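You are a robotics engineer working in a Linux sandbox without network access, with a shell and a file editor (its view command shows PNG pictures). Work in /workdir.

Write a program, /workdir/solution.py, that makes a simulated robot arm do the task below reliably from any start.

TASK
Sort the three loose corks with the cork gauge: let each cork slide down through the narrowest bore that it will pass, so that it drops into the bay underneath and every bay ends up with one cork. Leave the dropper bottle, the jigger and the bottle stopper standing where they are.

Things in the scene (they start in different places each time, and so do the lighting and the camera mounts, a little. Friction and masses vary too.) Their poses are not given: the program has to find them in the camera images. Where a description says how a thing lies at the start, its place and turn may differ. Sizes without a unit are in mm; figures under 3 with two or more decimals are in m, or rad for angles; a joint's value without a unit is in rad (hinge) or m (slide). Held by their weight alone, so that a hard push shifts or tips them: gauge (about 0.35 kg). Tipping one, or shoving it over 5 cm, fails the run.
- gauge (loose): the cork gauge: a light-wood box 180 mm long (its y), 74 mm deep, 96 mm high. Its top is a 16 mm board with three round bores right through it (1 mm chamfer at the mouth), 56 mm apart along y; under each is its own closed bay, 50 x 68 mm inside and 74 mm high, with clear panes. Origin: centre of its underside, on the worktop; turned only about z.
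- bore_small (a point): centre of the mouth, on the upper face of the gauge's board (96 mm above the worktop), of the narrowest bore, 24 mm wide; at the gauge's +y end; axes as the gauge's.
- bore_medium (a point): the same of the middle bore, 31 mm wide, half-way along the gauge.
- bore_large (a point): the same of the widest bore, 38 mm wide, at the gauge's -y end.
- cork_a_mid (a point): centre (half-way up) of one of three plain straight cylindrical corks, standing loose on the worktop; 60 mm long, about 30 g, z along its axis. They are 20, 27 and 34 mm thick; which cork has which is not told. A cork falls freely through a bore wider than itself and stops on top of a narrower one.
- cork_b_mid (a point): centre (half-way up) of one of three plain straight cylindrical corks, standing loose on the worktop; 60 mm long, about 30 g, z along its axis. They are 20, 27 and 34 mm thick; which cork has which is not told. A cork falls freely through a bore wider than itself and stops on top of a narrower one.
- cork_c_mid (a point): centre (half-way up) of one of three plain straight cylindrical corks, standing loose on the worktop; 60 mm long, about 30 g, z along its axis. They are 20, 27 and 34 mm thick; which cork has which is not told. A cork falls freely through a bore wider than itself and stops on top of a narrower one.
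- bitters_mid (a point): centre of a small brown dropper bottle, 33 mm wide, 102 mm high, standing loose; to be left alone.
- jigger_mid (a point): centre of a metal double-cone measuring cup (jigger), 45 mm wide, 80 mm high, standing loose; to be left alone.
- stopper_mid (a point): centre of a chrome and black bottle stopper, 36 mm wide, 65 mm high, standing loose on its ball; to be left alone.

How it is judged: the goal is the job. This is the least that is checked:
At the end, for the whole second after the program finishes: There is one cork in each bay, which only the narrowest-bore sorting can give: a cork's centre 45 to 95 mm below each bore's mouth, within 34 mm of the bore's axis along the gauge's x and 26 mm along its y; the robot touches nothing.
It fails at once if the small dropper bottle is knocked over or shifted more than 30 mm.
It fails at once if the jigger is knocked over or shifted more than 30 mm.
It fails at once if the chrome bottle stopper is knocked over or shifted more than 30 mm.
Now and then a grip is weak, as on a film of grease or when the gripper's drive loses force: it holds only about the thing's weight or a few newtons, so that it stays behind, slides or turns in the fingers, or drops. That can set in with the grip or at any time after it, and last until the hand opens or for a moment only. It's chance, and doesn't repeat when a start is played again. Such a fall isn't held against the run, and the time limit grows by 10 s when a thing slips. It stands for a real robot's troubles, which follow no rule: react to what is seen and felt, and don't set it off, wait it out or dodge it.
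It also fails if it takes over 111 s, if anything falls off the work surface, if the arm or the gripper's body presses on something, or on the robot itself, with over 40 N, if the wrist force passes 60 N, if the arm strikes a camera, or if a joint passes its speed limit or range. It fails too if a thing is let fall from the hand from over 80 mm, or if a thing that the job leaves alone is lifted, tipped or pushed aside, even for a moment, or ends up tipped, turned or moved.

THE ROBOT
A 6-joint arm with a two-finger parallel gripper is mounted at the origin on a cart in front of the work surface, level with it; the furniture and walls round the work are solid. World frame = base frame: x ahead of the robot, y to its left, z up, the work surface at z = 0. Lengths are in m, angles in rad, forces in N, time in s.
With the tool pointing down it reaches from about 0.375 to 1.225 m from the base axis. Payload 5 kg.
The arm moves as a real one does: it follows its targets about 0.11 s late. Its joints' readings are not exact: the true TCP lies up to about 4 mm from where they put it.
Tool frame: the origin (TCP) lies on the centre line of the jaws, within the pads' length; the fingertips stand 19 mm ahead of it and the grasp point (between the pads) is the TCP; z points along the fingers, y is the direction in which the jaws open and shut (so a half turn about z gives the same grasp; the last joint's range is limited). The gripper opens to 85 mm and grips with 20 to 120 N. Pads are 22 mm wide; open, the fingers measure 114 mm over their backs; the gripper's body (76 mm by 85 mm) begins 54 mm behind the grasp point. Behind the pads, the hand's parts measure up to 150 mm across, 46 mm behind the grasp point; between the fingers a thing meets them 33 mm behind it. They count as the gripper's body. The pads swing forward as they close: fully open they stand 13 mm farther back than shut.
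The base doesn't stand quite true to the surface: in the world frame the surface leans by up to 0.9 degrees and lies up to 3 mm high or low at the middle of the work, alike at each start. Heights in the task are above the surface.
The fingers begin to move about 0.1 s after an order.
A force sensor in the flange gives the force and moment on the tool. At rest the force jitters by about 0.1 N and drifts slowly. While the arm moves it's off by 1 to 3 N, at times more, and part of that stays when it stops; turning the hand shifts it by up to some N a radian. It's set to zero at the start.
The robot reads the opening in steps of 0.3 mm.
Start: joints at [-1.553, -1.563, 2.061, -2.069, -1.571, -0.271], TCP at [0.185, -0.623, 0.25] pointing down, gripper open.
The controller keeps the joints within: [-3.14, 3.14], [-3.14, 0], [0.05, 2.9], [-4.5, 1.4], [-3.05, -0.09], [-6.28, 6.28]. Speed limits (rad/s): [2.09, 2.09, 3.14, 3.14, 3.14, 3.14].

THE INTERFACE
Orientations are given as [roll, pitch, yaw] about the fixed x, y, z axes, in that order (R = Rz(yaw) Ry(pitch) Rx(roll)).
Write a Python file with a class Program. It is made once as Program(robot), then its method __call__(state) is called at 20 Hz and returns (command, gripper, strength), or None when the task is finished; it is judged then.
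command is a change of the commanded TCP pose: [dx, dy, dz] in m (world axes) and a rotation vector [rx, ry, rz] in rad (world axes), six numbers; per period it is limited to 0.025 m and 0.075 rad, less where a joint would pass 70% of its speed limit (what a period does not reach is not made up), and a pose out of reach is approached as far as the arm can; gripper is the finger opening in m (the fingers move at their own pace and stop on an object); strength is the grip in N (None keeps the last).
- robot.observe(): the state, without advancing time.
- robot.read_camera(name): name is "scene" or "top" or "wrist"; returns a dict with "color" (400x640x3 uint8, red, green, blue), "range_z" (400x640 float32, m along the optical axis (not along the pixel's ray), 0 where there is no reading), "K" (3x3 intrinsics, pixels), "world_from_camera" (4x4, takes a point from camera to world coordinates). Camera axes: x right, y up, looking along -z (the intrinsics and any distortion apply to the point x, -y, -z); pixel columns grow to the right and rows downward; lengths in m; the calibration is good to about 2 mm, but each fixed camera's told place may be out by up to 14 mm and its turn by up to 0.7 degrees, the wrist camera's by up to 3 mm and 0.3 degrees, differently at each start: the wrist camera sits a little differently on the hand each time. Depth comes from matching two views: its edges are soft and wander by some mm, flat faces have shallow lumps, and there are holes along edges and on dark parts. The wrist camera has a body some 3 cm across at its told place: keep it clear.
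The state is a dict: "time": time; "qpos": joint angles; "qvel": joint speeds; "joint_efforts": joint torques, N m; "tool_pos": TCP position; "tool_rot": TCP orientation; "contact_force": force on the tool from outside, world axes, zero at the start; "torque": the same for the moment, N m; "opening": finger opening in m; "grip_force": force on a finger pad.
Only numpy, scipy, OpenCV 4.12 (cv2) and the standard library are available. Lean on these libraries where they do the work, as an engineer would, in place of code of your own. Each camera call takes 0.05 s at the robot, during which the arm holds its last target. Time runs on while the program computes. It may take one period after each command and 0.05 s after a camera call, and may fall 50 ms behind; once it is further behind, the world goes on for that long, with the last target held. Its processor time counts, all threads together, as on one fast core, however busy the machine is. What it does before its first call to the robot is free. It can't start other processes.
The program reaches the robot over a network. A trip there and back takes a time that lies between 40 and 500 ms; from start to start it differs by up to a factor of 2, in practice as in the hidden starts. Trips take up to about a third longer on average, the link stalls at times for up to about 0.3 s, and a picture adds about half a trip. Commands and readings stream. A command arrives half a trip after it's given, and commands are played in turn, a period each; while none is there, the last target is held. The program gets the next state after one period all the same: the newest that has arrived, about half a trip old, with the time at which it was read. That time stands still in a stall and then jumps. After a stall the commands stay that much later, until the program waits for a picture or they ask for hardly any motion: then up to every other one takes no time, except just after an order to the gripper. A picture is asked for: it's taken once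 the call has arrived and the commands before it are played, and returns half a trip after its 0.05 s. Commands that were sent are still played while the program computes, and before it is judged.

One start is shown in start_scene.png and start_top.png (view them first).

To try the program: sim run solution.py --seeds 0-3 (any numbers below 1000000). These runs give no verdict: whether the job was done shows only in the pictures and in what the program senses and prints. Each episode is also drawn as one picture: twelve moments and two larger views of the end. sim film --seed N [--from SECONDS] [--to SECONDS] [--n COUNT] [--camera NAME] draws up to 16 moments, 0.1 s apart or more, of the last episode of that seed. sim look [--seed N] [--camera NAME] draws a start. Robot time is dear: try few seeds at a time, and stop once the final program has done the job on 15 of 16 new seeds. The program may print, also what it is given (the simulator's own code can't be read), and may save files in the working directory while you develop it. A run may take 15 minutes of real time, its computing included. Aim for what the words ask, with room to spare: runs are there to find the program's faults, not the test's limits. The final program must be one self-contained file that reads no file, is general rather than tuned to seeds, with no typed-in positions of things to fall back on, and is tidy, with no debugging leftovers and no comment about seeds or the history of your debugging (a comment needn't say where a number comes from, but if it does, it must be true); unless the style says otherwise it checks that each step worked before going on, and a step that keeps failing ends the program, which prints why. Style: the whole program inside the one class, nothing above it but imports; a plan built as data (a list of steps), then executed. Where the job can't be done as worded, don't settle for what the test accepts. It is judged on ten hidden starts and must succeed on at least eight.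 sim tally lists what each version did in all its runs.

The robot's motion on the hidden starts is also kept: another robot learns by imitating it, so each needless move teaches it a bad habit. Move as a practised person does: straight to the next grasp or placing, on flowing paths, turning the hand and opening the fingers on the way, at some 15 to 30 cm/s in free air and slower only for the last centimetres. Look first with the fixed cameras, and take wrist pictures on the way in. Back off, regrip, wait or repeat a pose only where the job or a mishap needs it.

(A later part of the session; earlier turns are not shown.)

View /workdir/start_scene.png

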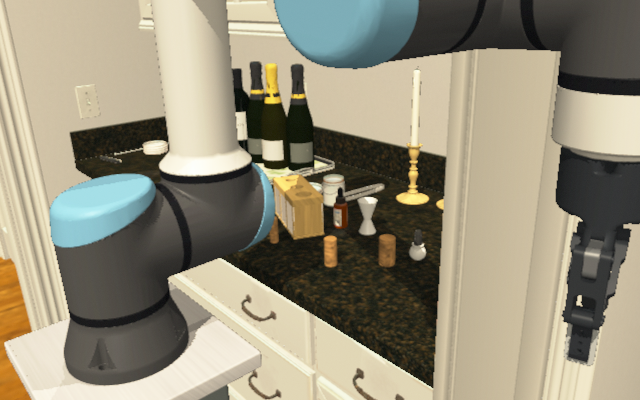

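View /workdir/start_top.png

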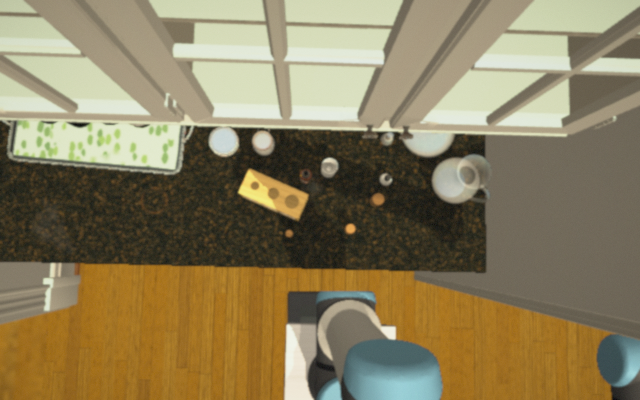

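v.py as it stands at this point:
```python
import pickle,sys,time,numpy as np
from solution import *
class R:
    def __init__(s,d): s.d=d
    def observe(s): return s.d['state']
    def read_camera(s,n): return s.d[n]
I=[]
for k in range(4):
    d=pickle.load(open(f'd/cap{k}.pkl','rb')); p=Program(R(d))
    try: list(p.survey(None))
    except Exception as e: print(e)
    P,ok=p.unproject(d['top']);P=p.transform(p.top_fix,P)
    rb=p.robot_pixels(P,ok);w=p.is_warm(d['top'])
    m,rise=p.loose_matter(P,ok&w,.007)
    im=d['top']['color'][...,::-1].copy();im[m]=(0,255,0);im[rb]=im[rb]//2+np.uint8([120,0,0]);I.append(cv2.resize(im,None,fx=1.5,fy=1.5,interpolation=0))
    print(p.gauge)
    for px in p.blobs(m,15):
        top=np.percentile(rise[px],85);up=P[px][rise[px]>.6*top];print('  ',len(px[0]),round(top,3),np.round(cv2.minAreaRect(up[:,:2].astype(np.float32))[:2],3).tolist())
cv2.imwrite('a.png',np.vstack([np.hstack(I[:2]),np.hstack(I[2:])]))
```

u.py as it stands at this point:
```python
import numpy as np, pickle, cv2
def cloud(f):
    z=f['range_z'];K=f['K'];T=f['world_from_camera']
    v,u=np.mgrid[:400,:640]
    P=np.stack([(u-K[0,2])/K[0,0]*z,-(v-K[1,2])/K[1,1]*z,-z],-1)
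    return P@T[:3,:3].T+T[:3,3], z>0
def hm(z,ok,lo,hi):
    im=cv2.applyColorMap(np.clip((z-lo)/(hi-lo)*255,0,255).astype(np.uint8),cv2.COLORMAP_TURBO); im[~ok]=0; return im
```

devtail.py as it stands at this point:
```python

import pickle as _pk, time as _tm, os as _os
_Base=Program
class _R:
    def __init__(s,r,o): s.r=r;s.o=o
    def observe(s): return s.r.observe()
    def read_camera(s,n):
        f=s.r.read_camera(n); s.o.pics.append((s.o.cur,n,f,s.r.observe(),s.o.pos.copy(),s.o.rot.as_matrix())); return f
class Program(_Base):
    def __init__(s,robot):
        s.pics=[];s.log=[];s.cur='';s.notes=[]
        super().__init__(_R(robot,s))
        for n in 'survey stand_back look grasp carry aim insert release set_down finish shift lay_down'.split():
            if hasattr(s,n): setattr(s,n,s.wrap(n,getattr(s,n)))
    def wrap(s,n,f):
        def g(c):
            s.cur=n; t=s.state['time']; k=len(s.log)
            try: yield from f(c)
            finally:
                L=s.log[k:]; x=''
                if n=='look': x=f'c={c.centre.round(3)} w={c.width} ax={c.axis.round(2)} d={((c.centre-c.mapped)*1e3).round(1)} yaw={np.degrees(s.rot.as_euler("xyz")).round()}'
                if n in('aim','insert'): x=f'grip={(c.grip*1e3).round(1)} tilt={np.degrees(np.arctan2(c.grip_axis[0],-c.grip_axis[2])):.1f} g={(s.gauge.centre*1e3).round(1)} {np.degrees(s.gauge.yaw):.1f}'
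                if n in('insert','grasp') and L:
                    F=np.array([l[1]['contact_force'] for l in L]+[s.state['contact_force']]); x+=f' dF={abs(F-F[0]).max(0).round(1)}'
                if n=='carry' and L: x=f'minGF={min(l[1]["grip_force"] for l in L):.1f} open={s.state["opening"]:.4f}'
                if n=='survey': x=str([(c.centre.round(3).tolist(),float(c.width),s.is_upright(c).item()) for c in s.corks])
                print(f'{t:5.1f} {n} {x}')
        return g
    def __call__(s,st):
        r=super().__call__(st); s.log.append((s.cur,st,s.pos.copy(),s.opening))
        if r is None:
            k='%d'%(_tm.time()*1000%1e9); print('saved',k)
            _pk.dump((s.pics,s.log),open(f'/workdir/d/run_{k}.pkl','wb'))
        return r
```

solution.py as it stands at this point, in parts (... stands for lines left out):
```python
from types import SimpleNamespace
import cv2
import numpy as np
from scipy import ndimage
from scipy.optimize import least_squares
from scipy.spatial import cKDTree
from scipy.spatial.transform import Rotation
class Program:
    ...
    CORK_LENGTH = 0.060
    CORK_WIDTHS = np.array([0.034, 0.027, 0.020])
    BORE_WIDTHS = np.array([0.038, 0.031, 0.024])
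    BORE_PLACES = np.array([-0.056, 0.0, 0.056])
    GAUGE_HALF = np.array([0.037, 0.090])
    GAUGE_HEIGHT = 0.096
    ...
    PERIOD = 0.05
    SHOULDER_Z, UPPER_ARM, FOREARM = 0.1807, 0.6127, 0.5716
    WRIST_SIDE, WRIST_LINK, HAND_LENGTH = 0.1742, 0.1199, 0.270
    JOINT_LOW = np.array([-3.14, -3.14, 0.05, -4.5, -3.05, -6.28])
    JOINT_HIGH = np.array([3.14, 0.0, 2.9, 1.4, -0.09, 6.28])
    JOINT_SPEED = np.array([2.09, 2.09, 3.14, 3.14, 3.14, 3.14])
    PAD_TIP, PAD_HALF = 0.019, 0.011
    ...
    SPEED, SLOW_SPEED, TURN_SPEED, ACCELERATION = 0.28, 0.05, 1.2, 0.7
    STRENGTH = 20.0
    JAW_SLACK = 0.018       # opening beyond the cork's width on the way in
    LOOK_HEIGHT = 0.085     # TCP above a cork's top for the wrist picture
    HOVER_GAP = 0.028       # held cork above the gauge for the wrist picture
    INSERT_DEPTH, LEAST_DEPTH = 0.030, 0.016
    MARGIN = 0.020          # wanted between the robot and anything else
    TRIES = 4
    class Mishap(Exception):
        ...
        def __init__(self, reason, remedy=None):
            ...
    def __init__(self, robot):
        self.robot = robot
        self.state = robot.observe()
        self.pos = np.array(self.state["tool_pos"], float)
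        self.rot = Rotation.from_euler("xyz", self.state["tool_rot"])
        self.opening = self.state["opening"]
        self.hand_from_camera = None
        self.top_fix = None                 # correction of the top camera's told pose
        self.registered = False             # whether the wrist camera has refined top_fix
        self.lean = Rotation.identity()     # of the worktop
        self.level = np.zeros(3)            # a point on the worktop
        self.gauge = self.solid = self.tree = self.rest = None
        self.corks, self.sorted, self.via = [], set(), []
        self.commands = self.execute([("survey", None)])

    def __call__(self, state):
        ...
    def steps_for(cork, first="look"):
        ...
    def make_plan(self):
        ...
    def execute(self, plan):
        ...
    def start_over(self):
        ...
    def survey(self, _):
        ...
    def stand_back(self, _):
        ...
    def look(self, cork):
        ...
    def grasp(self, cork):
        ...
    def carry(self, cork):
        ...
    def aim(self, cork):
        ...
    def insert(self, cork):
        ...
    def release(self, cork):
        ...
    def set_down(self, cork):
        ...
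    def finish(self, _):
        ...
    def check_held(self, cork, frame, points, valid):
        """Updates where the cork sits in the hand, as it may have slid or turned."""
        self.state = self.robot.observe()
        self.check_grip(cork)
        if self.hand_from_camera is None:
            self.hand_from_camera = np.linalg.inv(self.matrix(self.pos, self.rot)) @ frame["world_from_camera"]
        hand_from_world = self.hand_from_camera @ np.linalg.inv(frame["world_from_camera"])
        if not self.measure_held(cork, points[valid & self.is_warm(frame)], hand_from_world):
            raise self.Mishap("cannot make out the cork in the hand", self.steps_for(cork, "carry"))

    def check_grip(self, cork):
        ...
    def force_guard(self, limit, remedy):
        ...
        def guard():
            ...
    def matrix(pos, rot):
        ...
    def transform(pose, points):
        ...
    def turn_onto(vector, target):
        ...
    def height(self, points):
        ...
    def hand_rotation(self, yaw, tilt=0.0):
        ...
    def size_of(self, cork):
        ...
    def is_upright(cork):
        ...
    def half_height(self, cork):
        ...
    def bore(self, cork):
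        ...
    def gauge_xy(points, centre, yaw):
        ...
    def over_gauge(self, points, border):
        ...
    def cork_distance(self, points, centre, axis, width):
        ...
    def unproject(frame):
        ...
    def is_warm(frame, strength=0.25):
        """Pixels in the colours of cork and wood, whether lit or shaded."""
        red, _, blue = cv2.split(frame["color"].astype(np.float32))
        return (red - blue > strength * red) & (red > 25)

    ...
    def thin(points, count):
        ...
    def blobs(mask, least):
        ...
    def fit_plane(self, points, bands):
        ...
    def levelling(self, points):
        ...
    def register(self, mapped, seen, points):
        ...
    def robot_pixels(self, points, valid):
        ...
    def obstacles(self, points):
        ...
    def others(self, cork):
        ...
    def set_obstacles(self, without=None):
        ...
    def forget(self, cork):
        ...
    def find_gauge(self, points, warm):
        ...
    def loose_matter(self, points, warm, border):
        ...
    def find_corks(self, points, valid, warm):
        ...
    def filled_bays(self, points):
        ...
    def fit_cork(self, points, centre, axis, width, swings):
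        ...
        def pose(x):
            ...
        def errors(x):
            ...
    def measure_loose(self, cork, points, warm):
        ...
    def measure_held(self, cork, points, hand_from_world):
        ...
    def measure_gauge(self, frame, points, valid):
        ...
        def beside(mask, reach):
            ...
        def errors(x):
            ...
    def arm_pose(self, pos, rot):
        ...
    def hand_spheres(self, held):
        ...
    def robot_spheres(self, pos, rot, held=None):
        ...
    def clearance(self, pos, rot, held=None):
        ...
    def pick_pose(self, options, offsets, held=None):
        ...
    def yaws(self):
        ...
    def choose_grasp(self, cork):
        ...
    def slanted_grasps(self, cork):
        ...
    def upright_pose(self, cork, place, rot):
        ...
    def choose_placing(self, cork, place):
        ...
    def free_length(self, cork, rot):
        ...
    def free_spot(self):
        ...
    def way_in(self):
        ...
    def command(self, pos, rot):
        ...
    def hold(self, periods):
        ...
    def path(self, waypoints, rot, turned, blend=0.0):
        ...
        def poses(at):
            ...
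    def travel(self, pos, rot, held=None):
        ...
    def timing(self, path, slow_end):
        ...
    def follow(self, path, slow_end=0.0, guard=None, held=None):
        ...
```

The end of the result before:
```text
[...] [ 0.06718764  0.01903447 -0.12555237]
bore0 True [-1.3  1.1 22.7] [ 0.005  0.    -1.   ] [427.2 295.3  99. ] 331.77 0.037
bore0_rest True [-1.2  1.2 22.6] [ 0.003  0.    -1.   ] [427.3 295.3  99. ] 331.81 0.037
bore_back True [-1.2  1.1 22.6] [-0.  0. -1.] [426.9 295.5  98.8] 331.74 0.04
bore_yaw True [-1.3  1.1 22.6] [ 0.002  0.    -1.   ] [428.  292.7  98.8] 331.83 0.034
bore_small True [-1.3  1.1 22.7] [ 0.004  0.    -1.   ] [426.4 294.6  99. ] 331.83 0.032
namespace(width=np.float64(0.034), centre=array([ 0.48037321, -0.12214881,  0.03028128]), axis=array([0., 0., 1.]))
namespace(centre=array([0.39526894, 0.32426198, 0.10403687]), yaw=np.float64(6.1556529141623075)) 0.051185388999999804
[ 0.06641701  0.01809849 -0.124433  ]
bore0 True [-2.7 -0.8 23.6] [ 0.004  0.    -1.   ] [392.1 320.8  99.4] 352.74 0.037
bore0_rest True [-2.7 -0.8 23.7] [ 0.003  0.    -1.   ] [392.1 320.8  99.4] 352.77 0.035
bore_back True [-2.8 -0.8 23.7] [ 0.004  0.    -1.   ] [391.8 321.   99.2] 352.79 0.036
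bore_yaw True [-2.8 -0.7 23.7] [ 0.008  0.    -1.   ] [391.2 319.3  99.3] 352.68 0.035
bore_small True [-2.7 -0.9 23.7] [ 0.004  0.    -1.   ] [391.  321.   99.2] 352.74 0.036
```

```bash
cd /workdir; cat > v.py <<'E'
import pickle,numpy as np
from solution import *
for name in('0.296','0.309'):
    pics,log=pickle.load(open(f'd/probe_{name}.pkl','rb'))
    for tag,f,st,pos,Rm in pics:
        if f['K'][0,0]>410: continue
        H=np.linalg.inv(Program.matrix(pos,Rotation.from_matrix(Rm)))@f['world_from_camera']
        print(tag,(H[:3,3]*1e3).round(2),np.degrees(Rotation.from_matrix(H[:3,:3]).as_euler('xyz')).round(2))
E
python3 v.py
```

```text
hover [  66.2    17.61 -123.3 ] [ 1.6456e+02 -4.0000e-02  9.0160e+01]
hover_rest [  66.28   17.49 -122.07] [ 1.6457e+02 -4.0000e-02  9.0060e+01]
pre [  66.63   17.63 -125.26] [ 1.6455e+02 -5.0000e-02  9.0060e+01]
held [  66.34   17.48 -122.15] [ 1.6458e+02 -4.0000e-02  9.0060e+01]
lifted [  66.67   17.53 -111.98] [ 1.6463e+02 -3.0000e-02  9.0050e+01]
bore0 [  67.19   19.03 -125.55] [ 1.6458e+02 -5.0000e-02  9.0030e+01]
bore0_rest [  66.26   17.49 -122.04] [ 1.6457e+02 -4.0000e-02  9.0060e+01]
bore_back [  70.16   17.47 -122.03] [ 1.6456e+02 -4.0000e-02  9.0050e+01]
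bore_yaw [  65.79   18.16 -122.04] [ 1.6457e+02 -4.0000e-02  9.1030e+01]
bore_small [  64.81   17.86 -122.08] [ 1.6457e+02 -4.0000e-02  8.8860e+01]
hover [  66.18   17.63 -123.56] [ 1.6456e+02 -5.0000e-02  9.0210e+01]
hover_rest [  66.27   17.48 -122.06] [ 1.6457e+02 -4.0000e-02  9.0060e+01]
pre [  66.14   17.7  -123.55] [ 1.6455e+02 -6.0000e-02  9.0060e+01]
held [  66.33   17.49 -122.15] [ 1.6458e+02 -4.0000e-02  9.0050e+01]
lifted [  66.61   17.67 -111.97] [ 1.6462e+02 -1.0000e-02  9.0050e+01]
bore0 [  66.42   18.1  -124.43] [ 1.6457e+02 -4.0000e-02  9.0040e+01]
bore0_rest [  66.25   17.48 -122.03] [ 1.6456e+02 -4.0000e-02  9.0060e+01]
bore_back [  70.26   17.47 -122.01] [ 1.6456e+02 -4.0000e-02  9.0050e+01]
bore_yaw [  65.79   18.14 -122.04] [ 1.6457e+02 -4.0000e-02  9.1030e+01]
bore_small [  65.57   18.4  -122.07] [ 1.6457e+02 -4.0000e-02  8.8850e+01]
```

```bash
cd /workdir; python3 - <<'E'
s=open('solution.py').read()
s=s.replace('''        if self.hand_from_camera is None:
            self.hand_from_camera = np.linalg.inv(self.matrix(self.pos, self.rot)) @ frame["world_from_camera"]
''','')
s=s.replace('''        self.hand_from_camera = None
''','''        self.hand_from_camera = (np.linalg.inv(self.matrix(self.pos, self.rot))
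                                 @ robot.read_camera("wrist")["world_from_camera"])
''')
open('solution.py','w').write(s)
E
sed -i "s/d={((c.centre-c.mapped)/d={((c.centre-c.mapped)/" devtail.py
cat > go.sh <<'E'
cat solution.py devtail.py $2 > dev.py; sim run dev.py --seeds $1
E
sh go.sh 0-2
```

```text
seed 0: ran (27.77 s, 0.36 s of it while the program computed)
  peaks (forces smoothed over 0.04 s; joint_speed as a share of its limit): {'wrist_N': 3.73, 'joint_speed': 0.38}
  printed:
      0.2 survey [([0.518, 0.065, 0.03], 0.034, True), ([0.466, 0.097, 0.03], 0.027, True), ([0.529, -0.069, 0.03], 0.02, True)]
      0.2 look c=[0.504 0.069 0.031] w=0.034 ax=[0. 0. 1.] d=[-0.   0.  -0.1] yaw=[180.   0.   0.]
      4.5 grasp  dF=[2.2 2.4 4.3]
      6.3 carry minGF=19.5 open=0.0318
      8.0 aim grip=[ 0.6 -0.3 27.2] tilt=-0.1 g=[427.3 295.4  99.1] 331.8
      8.3 insert grip=[ 0.5 -0.1 27.2] tilt=0.0 g=[427.3 295.4  99.1] 331.8 dF=[1.7 1.9 1.9]
      9.7 release 
     10.0 look c=[0.454 0.098 0.031] w=0.027 ax=[ 0.   -0.02  1.  ] d=[ 2.  -3.  -0.8] yaw=[-179.    0.    0.]
     11.5 grasp  dF=[1.9 2.2 4.4]
     13.2 carry minGF=19.5 open=0.0248
     14.8 aim grip=[ 0.9 -0.3 27.2] tilt=-0.1 g=[427.1 295.6  98.9] 331.8
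     15.1 insert grip=[ 0.8 -0.5 27.1] tilt=-0.2 g=[427.1 295.6  98.9] 331.8 dF=[1.6 1.6 1.6]
     16.6 release 
     16.8 look c=[ 0.517 -0.065  0.031] w=0.02 ax=[ 0.   -0.02  1.  ] d=[ 2.4 -0.2  1.5] yaw=[-179.    0.    0.]
     19.1 grasp  dF=[1.3 1.4 2.2]
     20.8 carry minGF=19.5 open=0.0177
     23.2 aim grip=[ 0.7 -0.2 27.1] tilt=-0.4 g=[426.8 295.9  98.9] 331.8
     23.5 insert grip=[ 0.7 -0.3 27.1] tilt=-0.1 g=[426.8 295.9  98.9] 331.8 dF=[1.3 2.3 1.4]
     25.2 release 
    All three corks are in their bays.
     25.4 finish 
    saved 221957173
seed 1: ran (29.56 s, 0.51 s of it while the program computed)
  peaks (forces smoothed over 0.04 s; joint_speed as a share of its limit): {'wrist_N': 4.45, 'joint_speed': 0.39}
  printed:
      0.2 survey [([0.433, 0.06, 0.03], 0.034, True), ([0.472, -0.115, 0.03], 0.027, True), ([0.493, 0.009, 0.03], 0.02, True)]
      0.2 look c=[0.439 0.049 0.03 ] w=0.034 ax=[0. 0. 1.] d=[-0.   0.  -0.1] yaw=[180.   0.   0.]
      4.4 grasp  dF=[3.6 1.5 3.3]
      6.2 carry minGF=19.4 open=0.0318
      8.0 aim grip=[ 0.9 -3.2 27. ] tilt=0.2 g=[497.7 342.5  99.4] 6.5
      8.3 insert grip=[ 1.  -2.9 27. ] tilt=-0.4 g=[497.7 342.5  99.4] 6.5 dF=[1.4 1.7 1.6]
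      9.8 release 
     10.0 look c=[ 0.476 -0.124  0.03 ] w=0.027 ax=[ 0.   -0.01  1.  ] d=[-1.5  1.   1.8] yaw=[-179.    0.    0.]
     12.4 grasp  dF=[1.3 1.6 2.1]
     14.2 carry minGF=19.5 open=0.0248
     16.8 aim grip=[ 0.6 -3.2 27.3] tilt=0.1 g=[497.4 342.5  99.1] 6.6
     17.1 insert grip=[ 0.8 -3.  27.3] tilt=-0.6 g=[497.4 342.5  99.1] 6.6 dF=[1.2 1.5 1.3]
     18.6 release 
     18.9 look c=[ 0.499 -0.001  0.03 ] w=0.02 ax=[ 0.   -0.01  1.  ] d=[ 0.1 -0.1  0.9] yaw=[-179.    0.    0.]
     21.0 grasp  dF=[1.  1.5 2.2]
     22.8 carry minGF=19.2 open=0.0177
     25.1 aim grip=[ 1.1 -2.5 26.8] tilt=-0.7 g=[497.1 342.9  98.9] 6.7
     25.4 insert grip=[ 0.9 -3.  26.7] tilt=0.1 g=[497.1 342.9  98.9] 6.7 dF=[1.5 1.1 1. ]
     26.9 release 
    All three corks are in their bays.
     27.2 finish 
    saved 221958389
seed 2: ran (29.58 s, 0.3 s of it while the program computed)
  peaks (forces smoothed over 0.04 s; joint_speed as a share of its limit): {'wrist_N': 3.93, 'joint_speed': 0.36}
  printed:
      0.3 survey [([0.472, 0.052, 0.03], 0.034, True), ([0.467, -0.061, 0.03], 0.027, True), ([0.524, 0.124, 0.03], 0.02, True)]
      0.3 look c=[0.452 0.054 0.03 ] w=0.034 ax=[0. 0. 1.] d=[-0.   0.  -0.1] yaw=[180.   0.   0.]
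      4.7 grasp  dF=[2.4 2.4 2.7]
      6.8 carry minGF=19.5 open=0.0318
      8.3 aim grip=[ 0.6 -1.1 27.2] tilt=0.0 g=[447.6 248.9  97. ] 334.4
      8.8 insert grip=[ 0.7 -0.9 27.1] tilt=-0.1 g=[447.6 248.9  97. ] 334.4 dF=[0.7 1.7 2.4]
     10.4 release 
     10.7 look c=[ 0.451 -0.064  0.029] w=0.027 ax=[ 0.   -0.01  1.  ] d=[ 3.6 -5.1  0.3] yaw=[-179.    0.    0.]
     12.7 grasp  dF=[1.6 1.  1.8]
     14.8 carry minGF=19.5 open=0.0248
     16.8 aim grip=[ 0.6 -1.1 27.1] tilt=-0.4 g=[447.2 248.9  97.2] 334.3
     17.4 insert grip=[ 0.5 -1.  27.1] tilt=-0.6 g=[447.2 248.9  97.2] 334.3 dF=[1.6 1.6 1.4]
     19.0 release 
     19.3 look c=[0.507 0.12  0.03 ] w=0.02 ax=[ 0.   -0.01  1.  ] d=[ 2.9 -5.3 -0.1] yaw=[-179.    0.    0.]
     20.9 grasp  dF=[1.5 1.1 2.2]
     23.0 carry minGF=19.5 open=0.0177
     24.5 aim grip=[ 0.6 -0.7 27.1] tilt=-0.0 g=[446.9 249.2  97.3] 334.5
     25.0 insert grip=[ 0.4 -0.8 26.9] tilt=0.2 g=[446.9 249.2  97.3] 334.5 dF=[0.7 2.2 1.4]
     26.7 release 
    All three corks are in their bays.
     26.9 finish 
    saved 221960365
seed 0 drawn, picture: /workdir/pics/film_9_0.png
seed 1 drawn, picture: /workdir/pics/film_9_1.png
seed 2 drawn, picture: /workdir/pics/film_9_2.png
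3 run
```

View /workdir/pics/film_9_0.png

```bash
cd /workdir; cat > pv.py <<'E'
from u import *
import sys
pics,log=pickle.load(open(f'd/run_{sys.argv[1]}.pkl','rb'))
tags=sys.argv[2].split(',');I=[]
for i,(tag,n,f,st,p,R) in enumerate(pics):
    if tag in tags or str(i) in tags:
        P,ok=cloud(f);im=f['color'][...,::-1].copy();cv2.putText(im,f'{i} {tag} {st["time"]:.1f}',(5,20),0,.7,(0,255,0),2);I.append(np.hstack([im,hm(P[...,2],ok,0,.16)]))
if len(I)%2: I.append(I[0]*0)
cv2.imwrite('a.png',cv2.resize(np.vstack([np.hstack(I[k:k+2]) for k in range(0,len(I),2)]),None,fx=.75,fy=.75,interpolation=cv2.INTER_AREA))
E
python3 pv.py 221957173 insert,release
```

View /workdir/a.png

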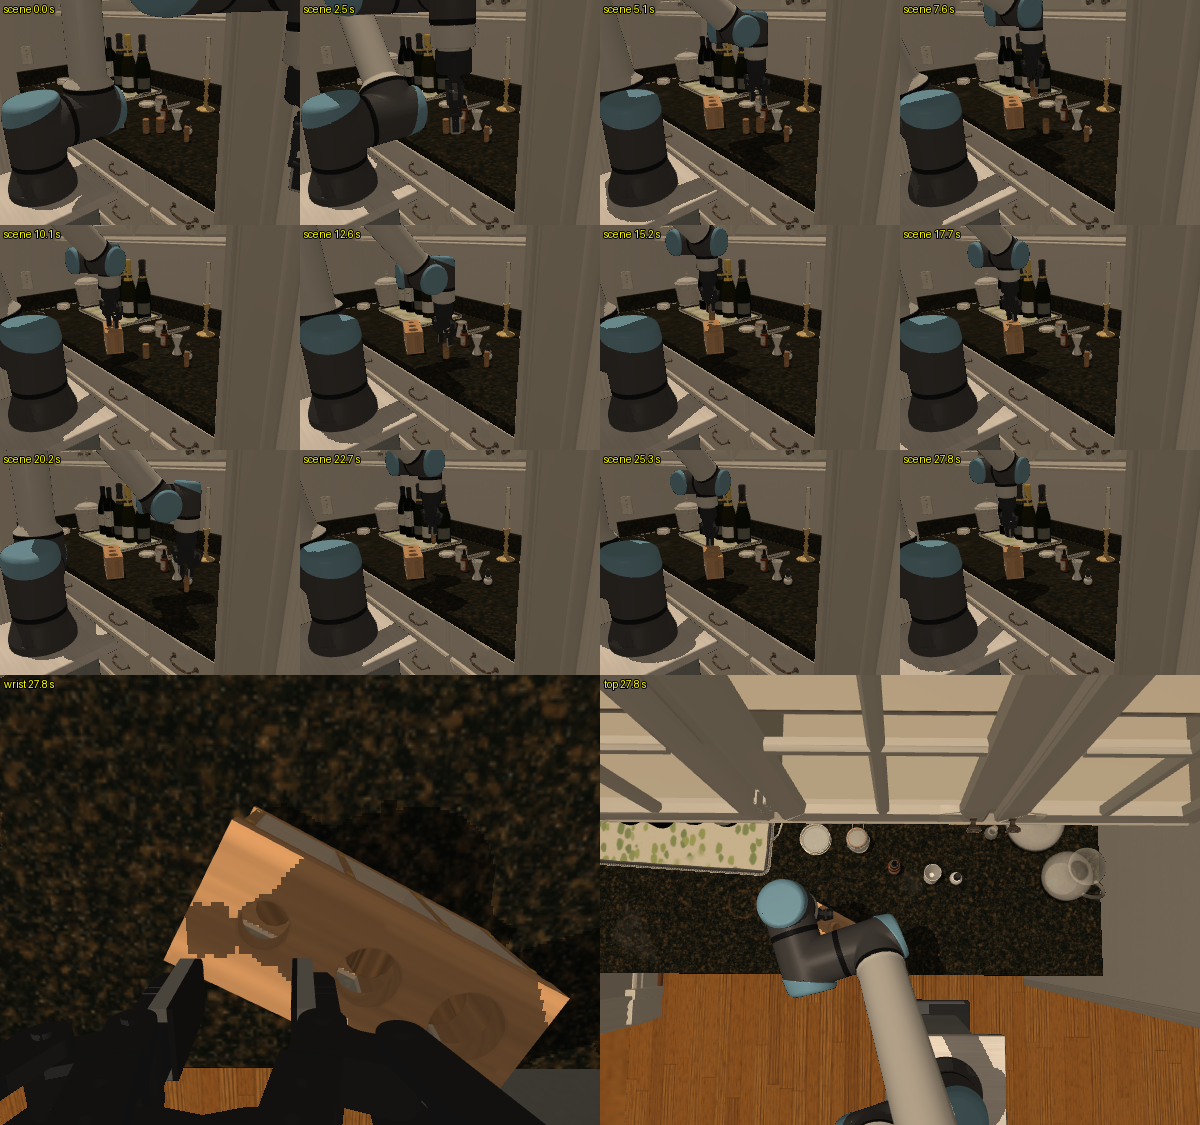

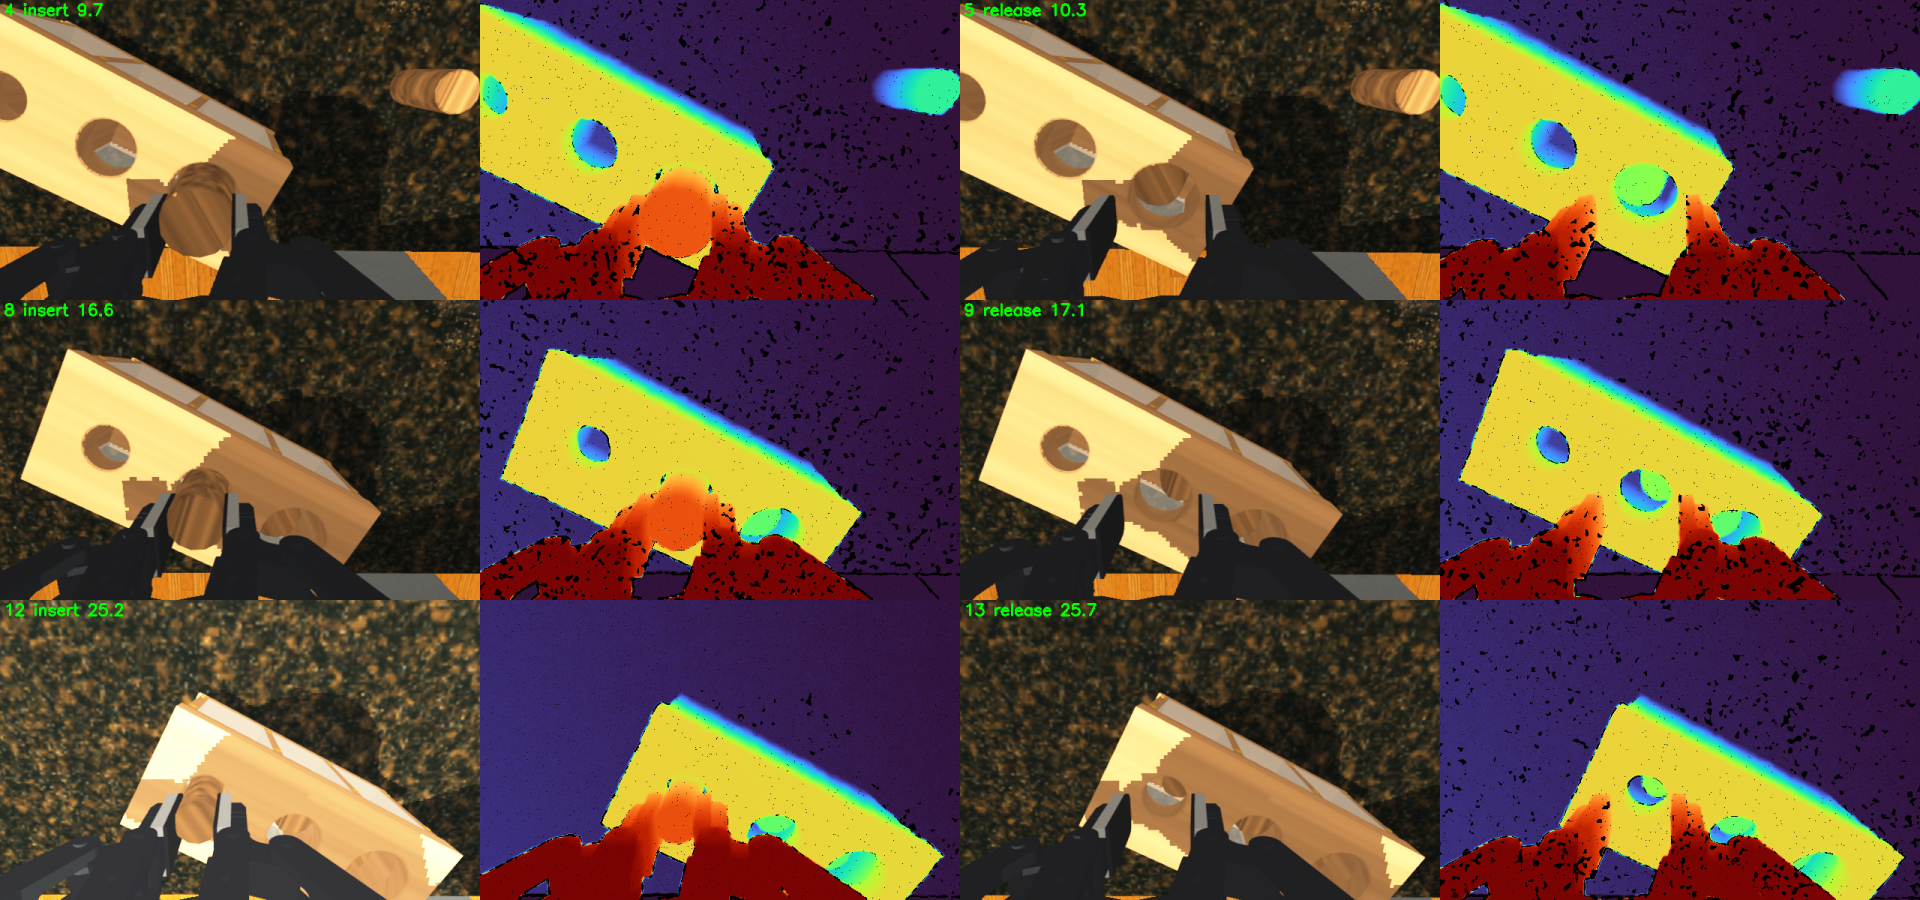

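```bash
cd /workdir; python3 - <<'E'
s=open('solution.py').read()
s=s.replace('''whether lit or shaded."""''','''whether shaded, lit or overexposed."""''')
s=s.replace("return (red - blue > strength * red) & (red > 25)","return (red - blue > strength * red * np.where(red > 251, 0.4, 1.0)) & (red > 25)")
open('solution.py','w').write(s)
E
sh go.sh 3-10 | grep -v -e ' release' -e ' finish' -e ' survey .*True.*True.*True'
```

```text
seed 3: ran (27.97 s, 0.33 s of it while the program computed)
  peaks (forces smoothed over 0.04 s; joint_speed as a share of its limit): {'wrist_N': 4.46, 'joint_speed': 0.37}
  printed:
      0.2 look c=[ 0.481 -0.121  0.03 ] w=0.034 ax=[0. 0. 1.] d=[-0.   0.  -0.1] yaw=[180.   0.   0.]
      4.0 grasp  dF=[2.4 1.6 4.1]
      5.9 carry minGF=19.4 open=0.0318
      8.2 aim grip=[ 0.1 -1.3 27.2] tilt=0.3 g=[392.1 321.   99.5] 352.7
      8.6 insert grip=[ 0.2 -1.  27.2] tilt=-0.5 g=[392.1 321.   99.5] 352.7 dF=[3.  1.2 1.5]
     10.4 look c=[0.462 0.029 0.031] w=0.027 ax=[ 0.   -0.02  1.  ] d=[-1.5 -0.1 -1.7] yaw=[-179.    0.    0.]
     12.2 grasp  dF=[1.5 1.8 3.5]
     14.1 carry minGF=19.5 open=0.0248
     16.0 aim grip=[ 0.8 -1.2 27. ] tilt=0.0 g=[391.8 321.1  99.2] 352.8
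     16.4 insert grip=[ 0.8 -1.3 27. ] tilt=0.0 g=[391.8 321.1  99.2] 352.8 dF=[1.3 1.9 2.1]
     18.1 look c=[0.45  0.122 0.032] w=0.02 ax=[ 0.   -0.02  1.  ] d=[-7.  -1.7 -2.7] yaw=[-179.    0.    0.]
     19.9 grasp  dF=[3.  2.1 1.9]
     21.6 carry minGF=19.4 open=0.0177
     23.4 aim grip=[ 1.2 -1.1 26.8] tilt=-0.3 g=[391.4 321.3  99.2] 352.9
     23.8 insert grip=[ 1.4 -1.2 26.9] tilt=-0.7 g=[391.4 321.3  99.2] 352.9 dF=[2.4 1.6 1.5]
    All three corks are in their bays.
    saved 222011963
seed 4: ran (35.95 s, 1.43 s of it while the program computed)
  peaks (forces smoothed over 0.04 s; joint_speed as a share of its limit): {'wrist_N': 4.24, 'joint_speed': 0.39}
  printed:
      0.2 look c=[ 0.486 -0.121  0.026] w=0.027 ax=[0. 0. 1.] d=[-0.  0. -0.] yaw=[180.   0.   0.]
      4.0 grasp  dF=[2.3 2.7 3. ]
      6.3 carry minGF=19.5 open=0.0248
      8.6 aim grip=[ 0.5 -1.2 26.9] tilt=0.3 g=[457.8 259.4  95.4] 334.3
      9.0 insert grip=[ 0.9 -1.2 26.8] tilt=-0.3 g=[457.8 259.4  95.4] 334.3 dF=[1.6 0.9 3. ]
     10.9 look c=[0.46  0.065 0.028] w=0.034 ax=[ 0.   -0.02  1.  ] d=[-3.2 -3.3 -1.5] yaw=[-179.    0.    0.]
     12.6 grasp  dF=[1.1 1.7 4.3]
     14.4 carry minGF=19.5 open=0.0318
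     15.9 aim grip=[ 0.9 -1.5 27.3] tilt=0.4 g=[457.9 259.2  95.4] 334.2
     16.3 insert grip=[ 0.8 -1.5 27.3] tilt=0.1 g=[457.9 259.2  95.4] 334.2 dF=[1.  1.4 0.9]
     18.1 look c=[0.534 0.054 0.028] w=0.02 ax=[ 0.   -0.02  1.  ] d=[-3.1 -5.1 -1.1] yaw=[-179.    0.    0.]
     19.7 grasp  dF=[1.7 2.  2.3]
     21.6 carry minGF=19.4 open=0.0177
     23.4 aim grip=[ 1.2 -1.3 27.1] tilt=-0.1 g=[457.6 259.5  95.4] 334.3
     23.7 insert grip=[ 1.2 -1.3 27.1] tilt=-0.1 g=[457.6 259.5  95.4] 334.3 dF=[0.7 0.9 1.3]
    Step 'insert' failed: cannot make out the cork in the hand
     25.3 carry minGF=19.4 open=0.0177
     26.4 aim grip=[ 1.3 -1.1 27.1] tilt=0.2 g=[457.6 259.4  95.4] 334.4
     26.8 insert grip=[ 1.3 -1.1 27.1] tilt=0.2 g=[457.6 259.4  95.4] 334.4 dF=[1.4 1.7 2.2]
    Step 'insert' failed: cannot make out the cork in the hand
     28.3 carry minGF=19.4 open=0.0177
     29.4 aim grip=[ 1.2 -1.2 27.1] tilt=0.0 g=[457.6 259.4  95.4] 334.3
     29.8 insert grip=[ 1.2 -1.2 27.1] tilt=0.0 g=[457.6 259.4  95.4] 334.3 dF=[0.9 1.  2.1]
    Step 'insert' failed: cannot make out the cork in the hand
     31.4 carry minGF=19.4 open=0.0177
     32.5 aim grip=[ 1.4 -1.2 27. ] tilt=-0.2 g=[457.6 259.5  95.4] 334.3
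     32.8 insert grip=[ 1.4 -1.2 27. ] tilt=-0.2 g=[457.6 259.5  95.4] 334.3 dF=[1.2 1.1 1.7]
    Giving up at step 'insert': cannot make out the cork in the hand
    saved 222019612
seed 5: ran (28.66 s, 0.28 s of it while the program computed)
  peaks (forces smoothed over 0.04 s; joint_speed as a share of its limit): {'wrist_N': 3.37, 'joint_speed': 0.37}
  printed:
      0.2 look c=[0.425 0.054 0.029] w=0.034 ax=[0. 0. 1.] d=[-0.   0.  -0.1] yaw=[180.   0.   0.]
      4.3 grasp  dF=[1.9 1.1 2.6]
      6.2 carry minGF=19.5 open=0.0318
      8.0 aim grip=[ 0.7 -0.7 27.2] tilt=-0.3 g=[448.9 353.9  97.3] 341.6
      8.3 insert grip=[ 0.7 -0.5 27.2] tilt=-0.4 g=[448.9 353.9  97.3] 341.6 dF=[1.6 2.7 1.8]
     10.0 look c=[0.484 0.049 0.029] w=0.027 ax=[ 0.   -0.01  1.  ] d=[1.3 1.1 0.4] yaw=[-179.    0.    0.]
     11.9 grasp  dF=[1.7 2.9 2.6]
     13.6 carry minGF=19.5 open=0.0248
     15.7 aim grip=[ 0.4 -0.5 27.3] tilt=-0.3 g=[448.5 354.2  97.3] 341.7
     16.0 insert grip=[ 0.5 -0.5 27.3] tilt=-0.3 g=[448.5 354.2  97.3] 341.7 dF=[1.1 2.  1.7]
     17.8 look c=[ 0.439 -0.028  0.028] w=0.02 ax=[ 0.   -0.01  1.  ] d=[ 2.4 -3.1  0.4] yaw=[-179.    0.    0.]
     20.1 grasp  dF=[3.6 2.2 2.1]
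     21.8 carry minGF=19.5 open=0.0177
     24.3 aim grip=[ 0.8 -0.4 27.1] tilt=0.1 g=[448.3 354.7  97.4] 341.8
     24.6 insert grip=[ 1.1 -0.5 27.1] tilt=-0.6 g=[448.3 354.7  97.4] 341.8 dF=[1.4 1.5 1.2]
    All three corks are in their bays.
    saved 222011322
seed 6: ran (28.14 s, 0.4 s of it while the program computed)
  peaks (forces smoothed over 0.04 s; joint_speed as a share of its limit): {'wrist_N': 3.88, 'joint_speed': 0.37}
  printed:
      0.2 look c=[ 0.515 -0.019  0.032] w=0.034 ax=[0. 0. 1.] d=[-0.   0.  -0.2] yaw=[180.   0.   0.]
      4.3 grasp  dF=[1.7 3.  3.4]
      6.3 carry minGF=19.5 open=0.0318
      8.0 aim grip=[ 0.5 -0.4 27.3] tilt=0.1 g=[498.9 237.1 100.5] 345.0
      8.3 insert grip=[ 0.5 -0.1 27.3] tilt=-0.4 g=[498.9 237.1 100.5] 345.0 dF=[1.9 0.8 2.3]
     10.1 look c=[ 0.485 -0.123  0.032] w=0.027 ax=[ 0.   -0.02  1.  ] d=[ 2.1 -1.7  0.5] yaw=[-179.    0.    0.]
     12.2 grasp  dF=[1.2 1.9 2.1]
     14.1 carry minGF=19.5 open=0.0248
     16.2 aim grip=[ 0.6 -0.3 27.2] tilt=0.2 g=[498.7 237.3 100.3] 345.1
     16.6 insert grip=[ 0.7 -0.5 27.2] tilt=0.0 g=[498.7 237.3 100.3] 345.1 dF=[1.5 1.3 1.2]
     18.4 look c=[0.531 0.053 0.033] w=0.02 ax=[ 0.   -0.02  1.  ] d=[ 3.4 -0.5 -0.7] yaw=[-179.    0.    0.]
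     20.1 grasp  dF=[1.5 2.3 2.4]
     21.9 carry minGF=19.5 open=0.0177
     23.7 aim grip=[ 0.9 -0.2 27.3] tilt=-0.0 g=[498.4 237.7 100.2] 345.3
     24.0 insert grip=[ 1.1 -0.2 27.2] tilt=-0.7 g=[498.4 237.7 100.2] 345.3 dF=[1.1 1.2 1.3]
    All three corks are in their bays.
    saved 222012707
seed 7: ran (29.43 s, 0.23 s of it while the program computed)
  peaks (forces smoothed over 0.04 s; joint_speed as a share of its limit): {'wrist_N': 4.12, 'joint_speed': 0.36}
  printed:
      0.2 look c=[ 0.401 -0.119  0.029] w=0.034 ax=[0. 0. 1.] d=[-0.  0. -0.] yaw=[180.   0.   0.]
      3.9 grasp  dF=[1.6 2.  3.5]
      5.8 carry minGF=19.5 open=0.0318
      8.3 aim grip=[ 0.5 -2.3 27. ] tilt=-0.1 g=[461.6 367.7  98.8] 339.6
      8.7 insert grip=[ 0.6 -2.  27. ] tilt=-0.2 g=[461.6 367.7  98.8] 339.6 dF=[1.5 1.7 1.4]
     10.5 look c=[ 0.503 -0.042  0.03 ] w=0.027 ax=[ 0.   -0.01  1.  ] d=[-2.5 -0.2  0.1] yaw=[-179.    0.    0.]
     12.7 grasp  dF=[2.  1.9 2.9]
     14.8 carry minGF=19.5 open=0.0248
     17.2 aim grip=[ 0.9 -2.5 27.1] tilt=0.1 g=[461.5 367.8  98.9] 339.7
     17.6 insert grip=[ 0.8 -2.5 27.1] tilt=0.2 g=[461.5 367.8  98.9] 339.7 dF=[1.8 0.9 2.3]
     19.4 look c=[0.444 0.156 0.031] w=0.02 ax=[ 0.   -0.01  1.  ] d=[-1.8  2.  -1.5] yaw=[-179.    0.    0.]
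     21.1 grasp  dF=[1.7 2.5 1.6]
     23.0 carry minGF=19.4 open=0.0177
     24.8 aim grip=[ 1.1 -1.9 26.8] tilt=-0.1 g=[461.4 368.   99.1] 339.9
     25.2 insert grip=[ 1.3 -2.2 26.9] tilt=-0.4 g=[461.4 368.   99.1] 339.9 dF=[1.2 2.4 1.6]
    All three corks are in their bays.
    saved 222040100
seed 8: ran (30.97 s, 0.32 s of it while the program computed)
  peaks (forces smoothed over 0.04 s; joint_speed as a share of its limit): {'wrist_N': 3.73, 'joint_speed': 0.36}
  printed:
      0.3 look c=[0.458 0.051 0.031] w=0.034 ax=[0. 0. 1.] d=[-0.   0.  -0.3] yaw=[180.   0.   0.]
      4.6 grasp  dF=[1.3 2.5 4.7]
      6.7 carry minGF=19.5 open=0.0318
      8.5 aim grip=[ 0.6 -2.5 27.3] tilt=0.1 g=[503.3 358.7  99.7] 0.2
      8.9 insert grip=[ 0.7 -2.3 27.3] tilt=-0.1 g=[503.3 358.7  99.7] 0.2 dF=[1.4 2.  2.1]
     10.8 look c=[ 0.467 -0.118  0.03 ] w=0.027 ax=[ 0.   -0.01  1.  ] d=[1.1 3.7 0.6] yaw=[-179.    0.    0.]
     13.5 grasp  dF=[1.2 2.4 2.7]
     15.5 carry minGF=19.5 open=0.0248
     18.1 aim grip=[ 0.8 -2.3 27.5] tilt=-0.2 g=[502.9 359.2  99.7] 0.5
     18.6 insert grip=[ 1.1 -2.4 27.5] tilt=-0.9 g=[502.9 359.2  99.7] 0.5 dF=[0.8 1.1 1.4]
     20.4 look c=[0.485 0.124 0.032] w=0.02 ax=[ 0.   -0.01  1.  ] d=[-4.2 -0.6 -0. ] yaw=[-179.    0.    0.]
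     22.3 grasp  dF=[1.6 2.  1.4]
     24.2 carry minGF=19.4 open=0.0177
     26.1 aim grip=[ 1.  -1.9 27.3] tilt=-0.6 g=[502.4 359.5  99.8] 0.4
     26.6 insert grip=[ 1.1 -2.3 27.1] tilt=-0.5 g=[502.4 359.5  99.8] 0.4 dF=[2.3 1.3 2.2]
    All three corks are in their bays.
    saved 222045352
seed 9: ran (12.52 s, 0.48 s of it while the program computed)
  peaks (forces smoothed over 0.04 s; joint_speed as a share of its limit): {'wrist_N': 3.26, 'joint_speed': 0.37}
  printed:
      0.2 look c=[0.425 0.078 0.031] w=0.034 ax=[0. 0. 1.] d=[-0.  0. -0.] yaw=[180.   0.  -0.]
      4.4 grasp  dF=[2.  2.9 3.6]
      6.2 carry minGF=19.5 open=0.0318
      7.8 aim grip=[-0. -0. 27.] tilt=-0.0 g=[486.2 312.8  99.4] 0.3
    Step 'aim' failed: cannot make out the cork in the hand
      8.1 carry minGF=19.9 open=0.0318
      8.8 aim grip=[-0. -0. 27.] tilt=-0.0 g=[486.2 312.8  99.4] 0.3
    Step 'aim' failed: cannot make out the cork in the hand
      9.1 carry minGF=19.9 open=0.0318
      9.8 aim grip=[-0. -0. 27.] tilt=-0.0 g=[486.2 312.8  99.4] 0.3
    Step 'aim' failed: cannot make out the cork in the hand
     10.1 carry minGF=19.9 open=0.0318
     10.8 aim grip=[-0. -0. 27.] tilt=-0.0 g=[486.2 312.8  99.4] 0.3
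    Giving up at step 'aim': cannot make out the cork in the hand
    saved 222027732
seed 10: ran (29.19 s, 0.47 s of it while the program computed)
  peaks (forces smoothed over 0.04 s; joint_speed as a share of its limit): {'wrist_N': 4.21, 'joint_speed': 0.38}
  printed:
      0.2 look c=[0.468 0.061 0.028] w=0.034 ax=[0. 0. 1.] d=[ 0. -0.  0.] yaw=[180.   0.   0.]
      4.5 grasp  dF=[1.1 2.5 4.1]
      6.5 carry minGF=19.5 open=0.0318
      8.2 aim grip=[ 0.5 -3.3 27. ] tilt=0.2 g=[513.9 315.1  96.8] 336.8
      8.6 insert grip=[ 0.6 -3.1 27. ] tilt=-0.4 g=[513.9 315.1  96.8] 336.8 dF=[0.6 3.7 1.5]
     10.3 look c=[ 0.441 -0.125  0.027] w=0.027 ax=[ 0.   -0.02  1.  ] d=[4.  3.9 1.7] yaw=[-179.    0.    0.]
     12.7 grasp  dF=[1.5 2.  3.4]
     14.8 carry minGF=19.4 open=0.0248
     17.3 aim grip=[ 0.4 -3.4 27.3] tilt=0.1 g=[513.6 315.2  96.7] 336.7
     17.6 insert grip=[ 0.4 -3.2 27.2] tilt=-0.2 g=[513.6 315.2  96.7] 336.7 dF=[1.5 3.2 1.6]
     19.4 look c=[0.487 0.153 0.029] w=0.02 ax=[ 0.   -0.02  1.  ] d=[-0.9 -1.8 -0.5] yaw=[-179.    0.    0.]
     21.0 grasp  dF=[1.6 1.1 1.9]
     22.8 carry minGF=19.3 open=0.0177
     24.5 aim grip=[ 0.7 -2.9 27. ] tilt=-0.0 g=[513.3 315.2  96.6] 336.8
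     24.9 insert grip=[ 0.7 -3.  27. ] tilt=0.0 g=[513.3 315.2  96.6] 336.8 dF=[2.1 2.1 1.9]
    All three corks are in their bays.
    saved 222045914
seed 3 drawn, picture: /workdir/pics/film_17_3.png
seed 4 drawn, picture: /workdir/pics/film_17_4.png
seed 5 drawn, picture: /workdir/pics/film_17_5.png
seed 6 drawn, picture: /workdir/pics/film_17_6.png
seed 7 drawn, picture: /workdir/pics/film_17_7.png
seed 8 drawn, picture: /workdir/pics/film_17_8.png
seed 9 drawn, picture: /workdir/pics/film_17_9.png
seed 10 drawn, picture: /workdir/pics/film_17_10.png
8 run
```

```bash
cd /workdir; cat > v.py <<'E'
import pickle,numpy as np
from solution import *
from u import hm
I=[]
for name,tag,k in(('222019612','insert',2),('222027732','aim',0)):
    pics,log=pickle.load(open(f'd/run_{name}.pkl','rb'))
    f=[p for p in pics if p[0]==tag][k][2];P,ok=Program.unproject(f);w=Program.is_warm(f)
    im=f['color'][...,::-1].copy();m=im.copy();m[~w]=(255,0,0);I.append(np.hstack([im,m,hm(P[...,2],ok,0,.2)]))
    print(f['color'][300:360:15,200:340:14].reshape(-1,3).tolist())
cv2.imwrite('a.png',np.vstack(I))
E
python3 v.py
```

View /workdir/a.png

```text
[[32, 27, 23], [170, 158, 143], [30, 22, 17], [162, 102, 50], [165, 106, 51], [162, 104, 51], [44, 37, 34], [33, 27, 22], [42, 36, 34], [35, 28, 24], [29, 24, 22], [27, 22, 20], [28, 21, 19], [148, 94, 45], [159, 100, 49], [177, 113, 56], [31, 26, 23], [31, 25, 23], [31, 26, 23], [31, 26, 23], [24, 21, 19], [25, 22, 20], [25, 20, 17], [209, 145, 75], [207, 145, 75], [201, 140, 72], [29, 25, 23], [29, 25, 22], [28, 23, 21], [28, 24, 22], [32, 30, 30], [23, 20, 19], [29, 25, 20], [47, 40, 25], [32, 28, 19], [28, 24, 21], [27, 24, 22], [26, 24, 21], [26, 24, 22], [23, 21, 20]]
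[[67, 38, 24], [183, 116, 56], [186, 118, 57], [191, 122, 58], [197, 126, 59], [200, 129, 61], [198, 127, 61], [191, 122, 58], [95, 74, 64], [116, 101, 88], [52, 31, 21], [83, 51, 30], [184, 119, 56], [167, 105, 51], [165, 105, 50], [169, 107, 51], [191, 123, 59], [194, 126, 60], [63, 44, 35], [50, 36, 29], [42, 29, 23], [43, 27, 19], [157, 100, 49], [169, 108, 52], [165, 106, 51], [176, 114, 54], [200, 132, 64], [99, 62, 30], [45, 30, 24], [40, 28, 24], [45, 37, 32], [48, 36, 22], [67, 48, 25], [45, 32, 19], [48, 33, 18], [43, 28, 17], [60, 38, 20], [43, 30, 24], [39, 29, 25], [37, 29, 26]]
```

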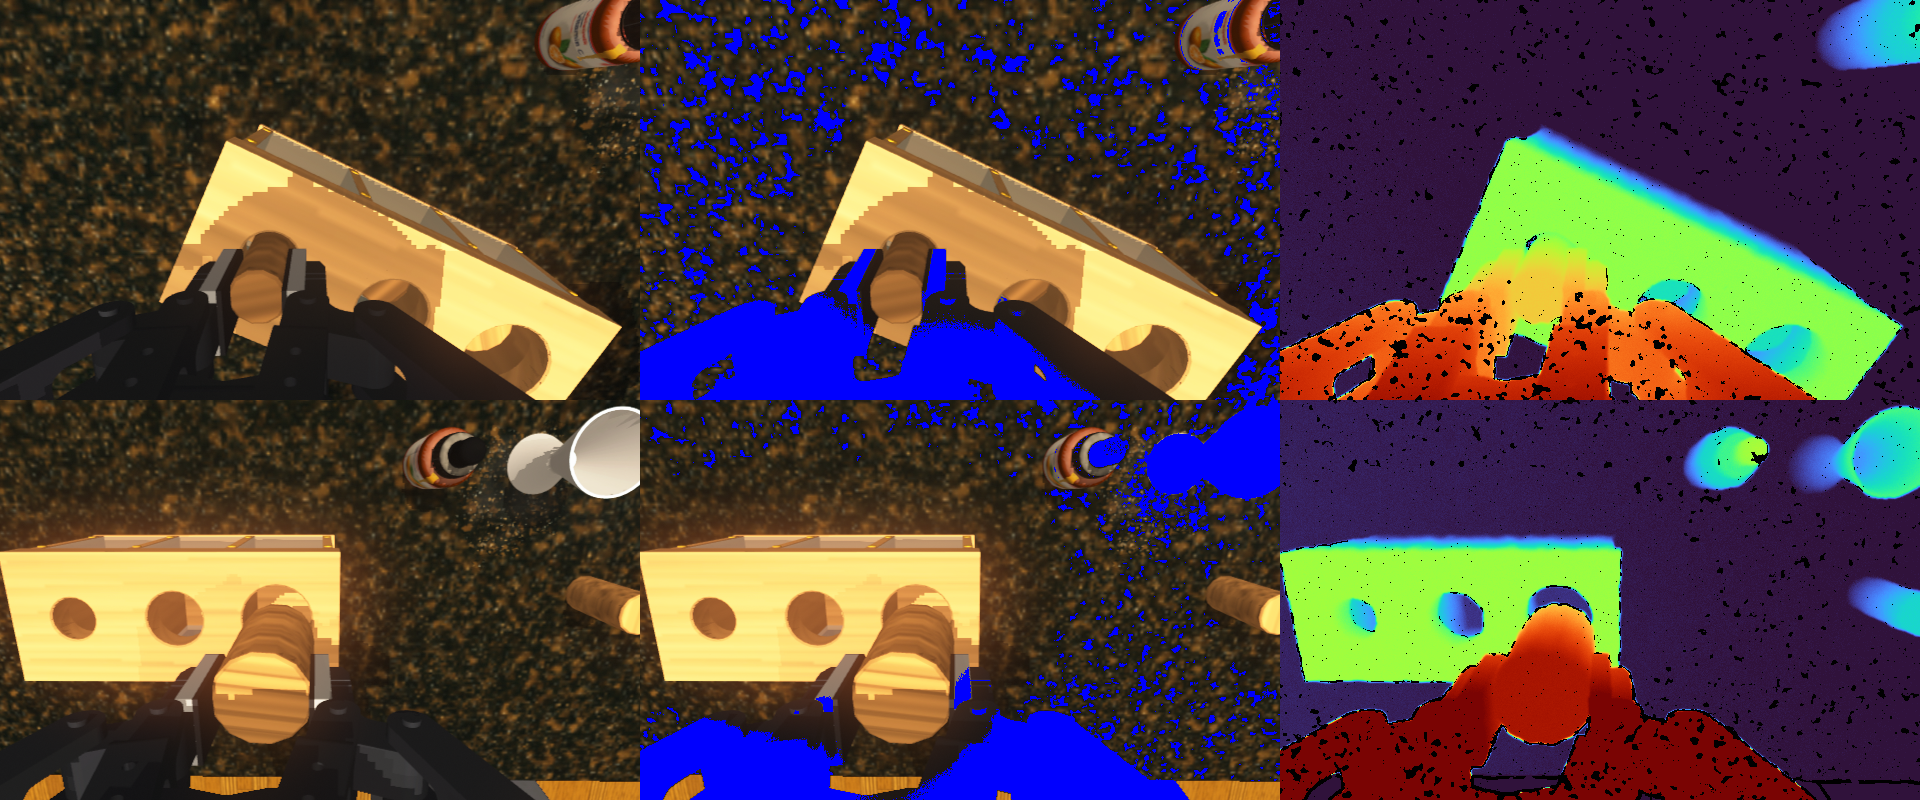

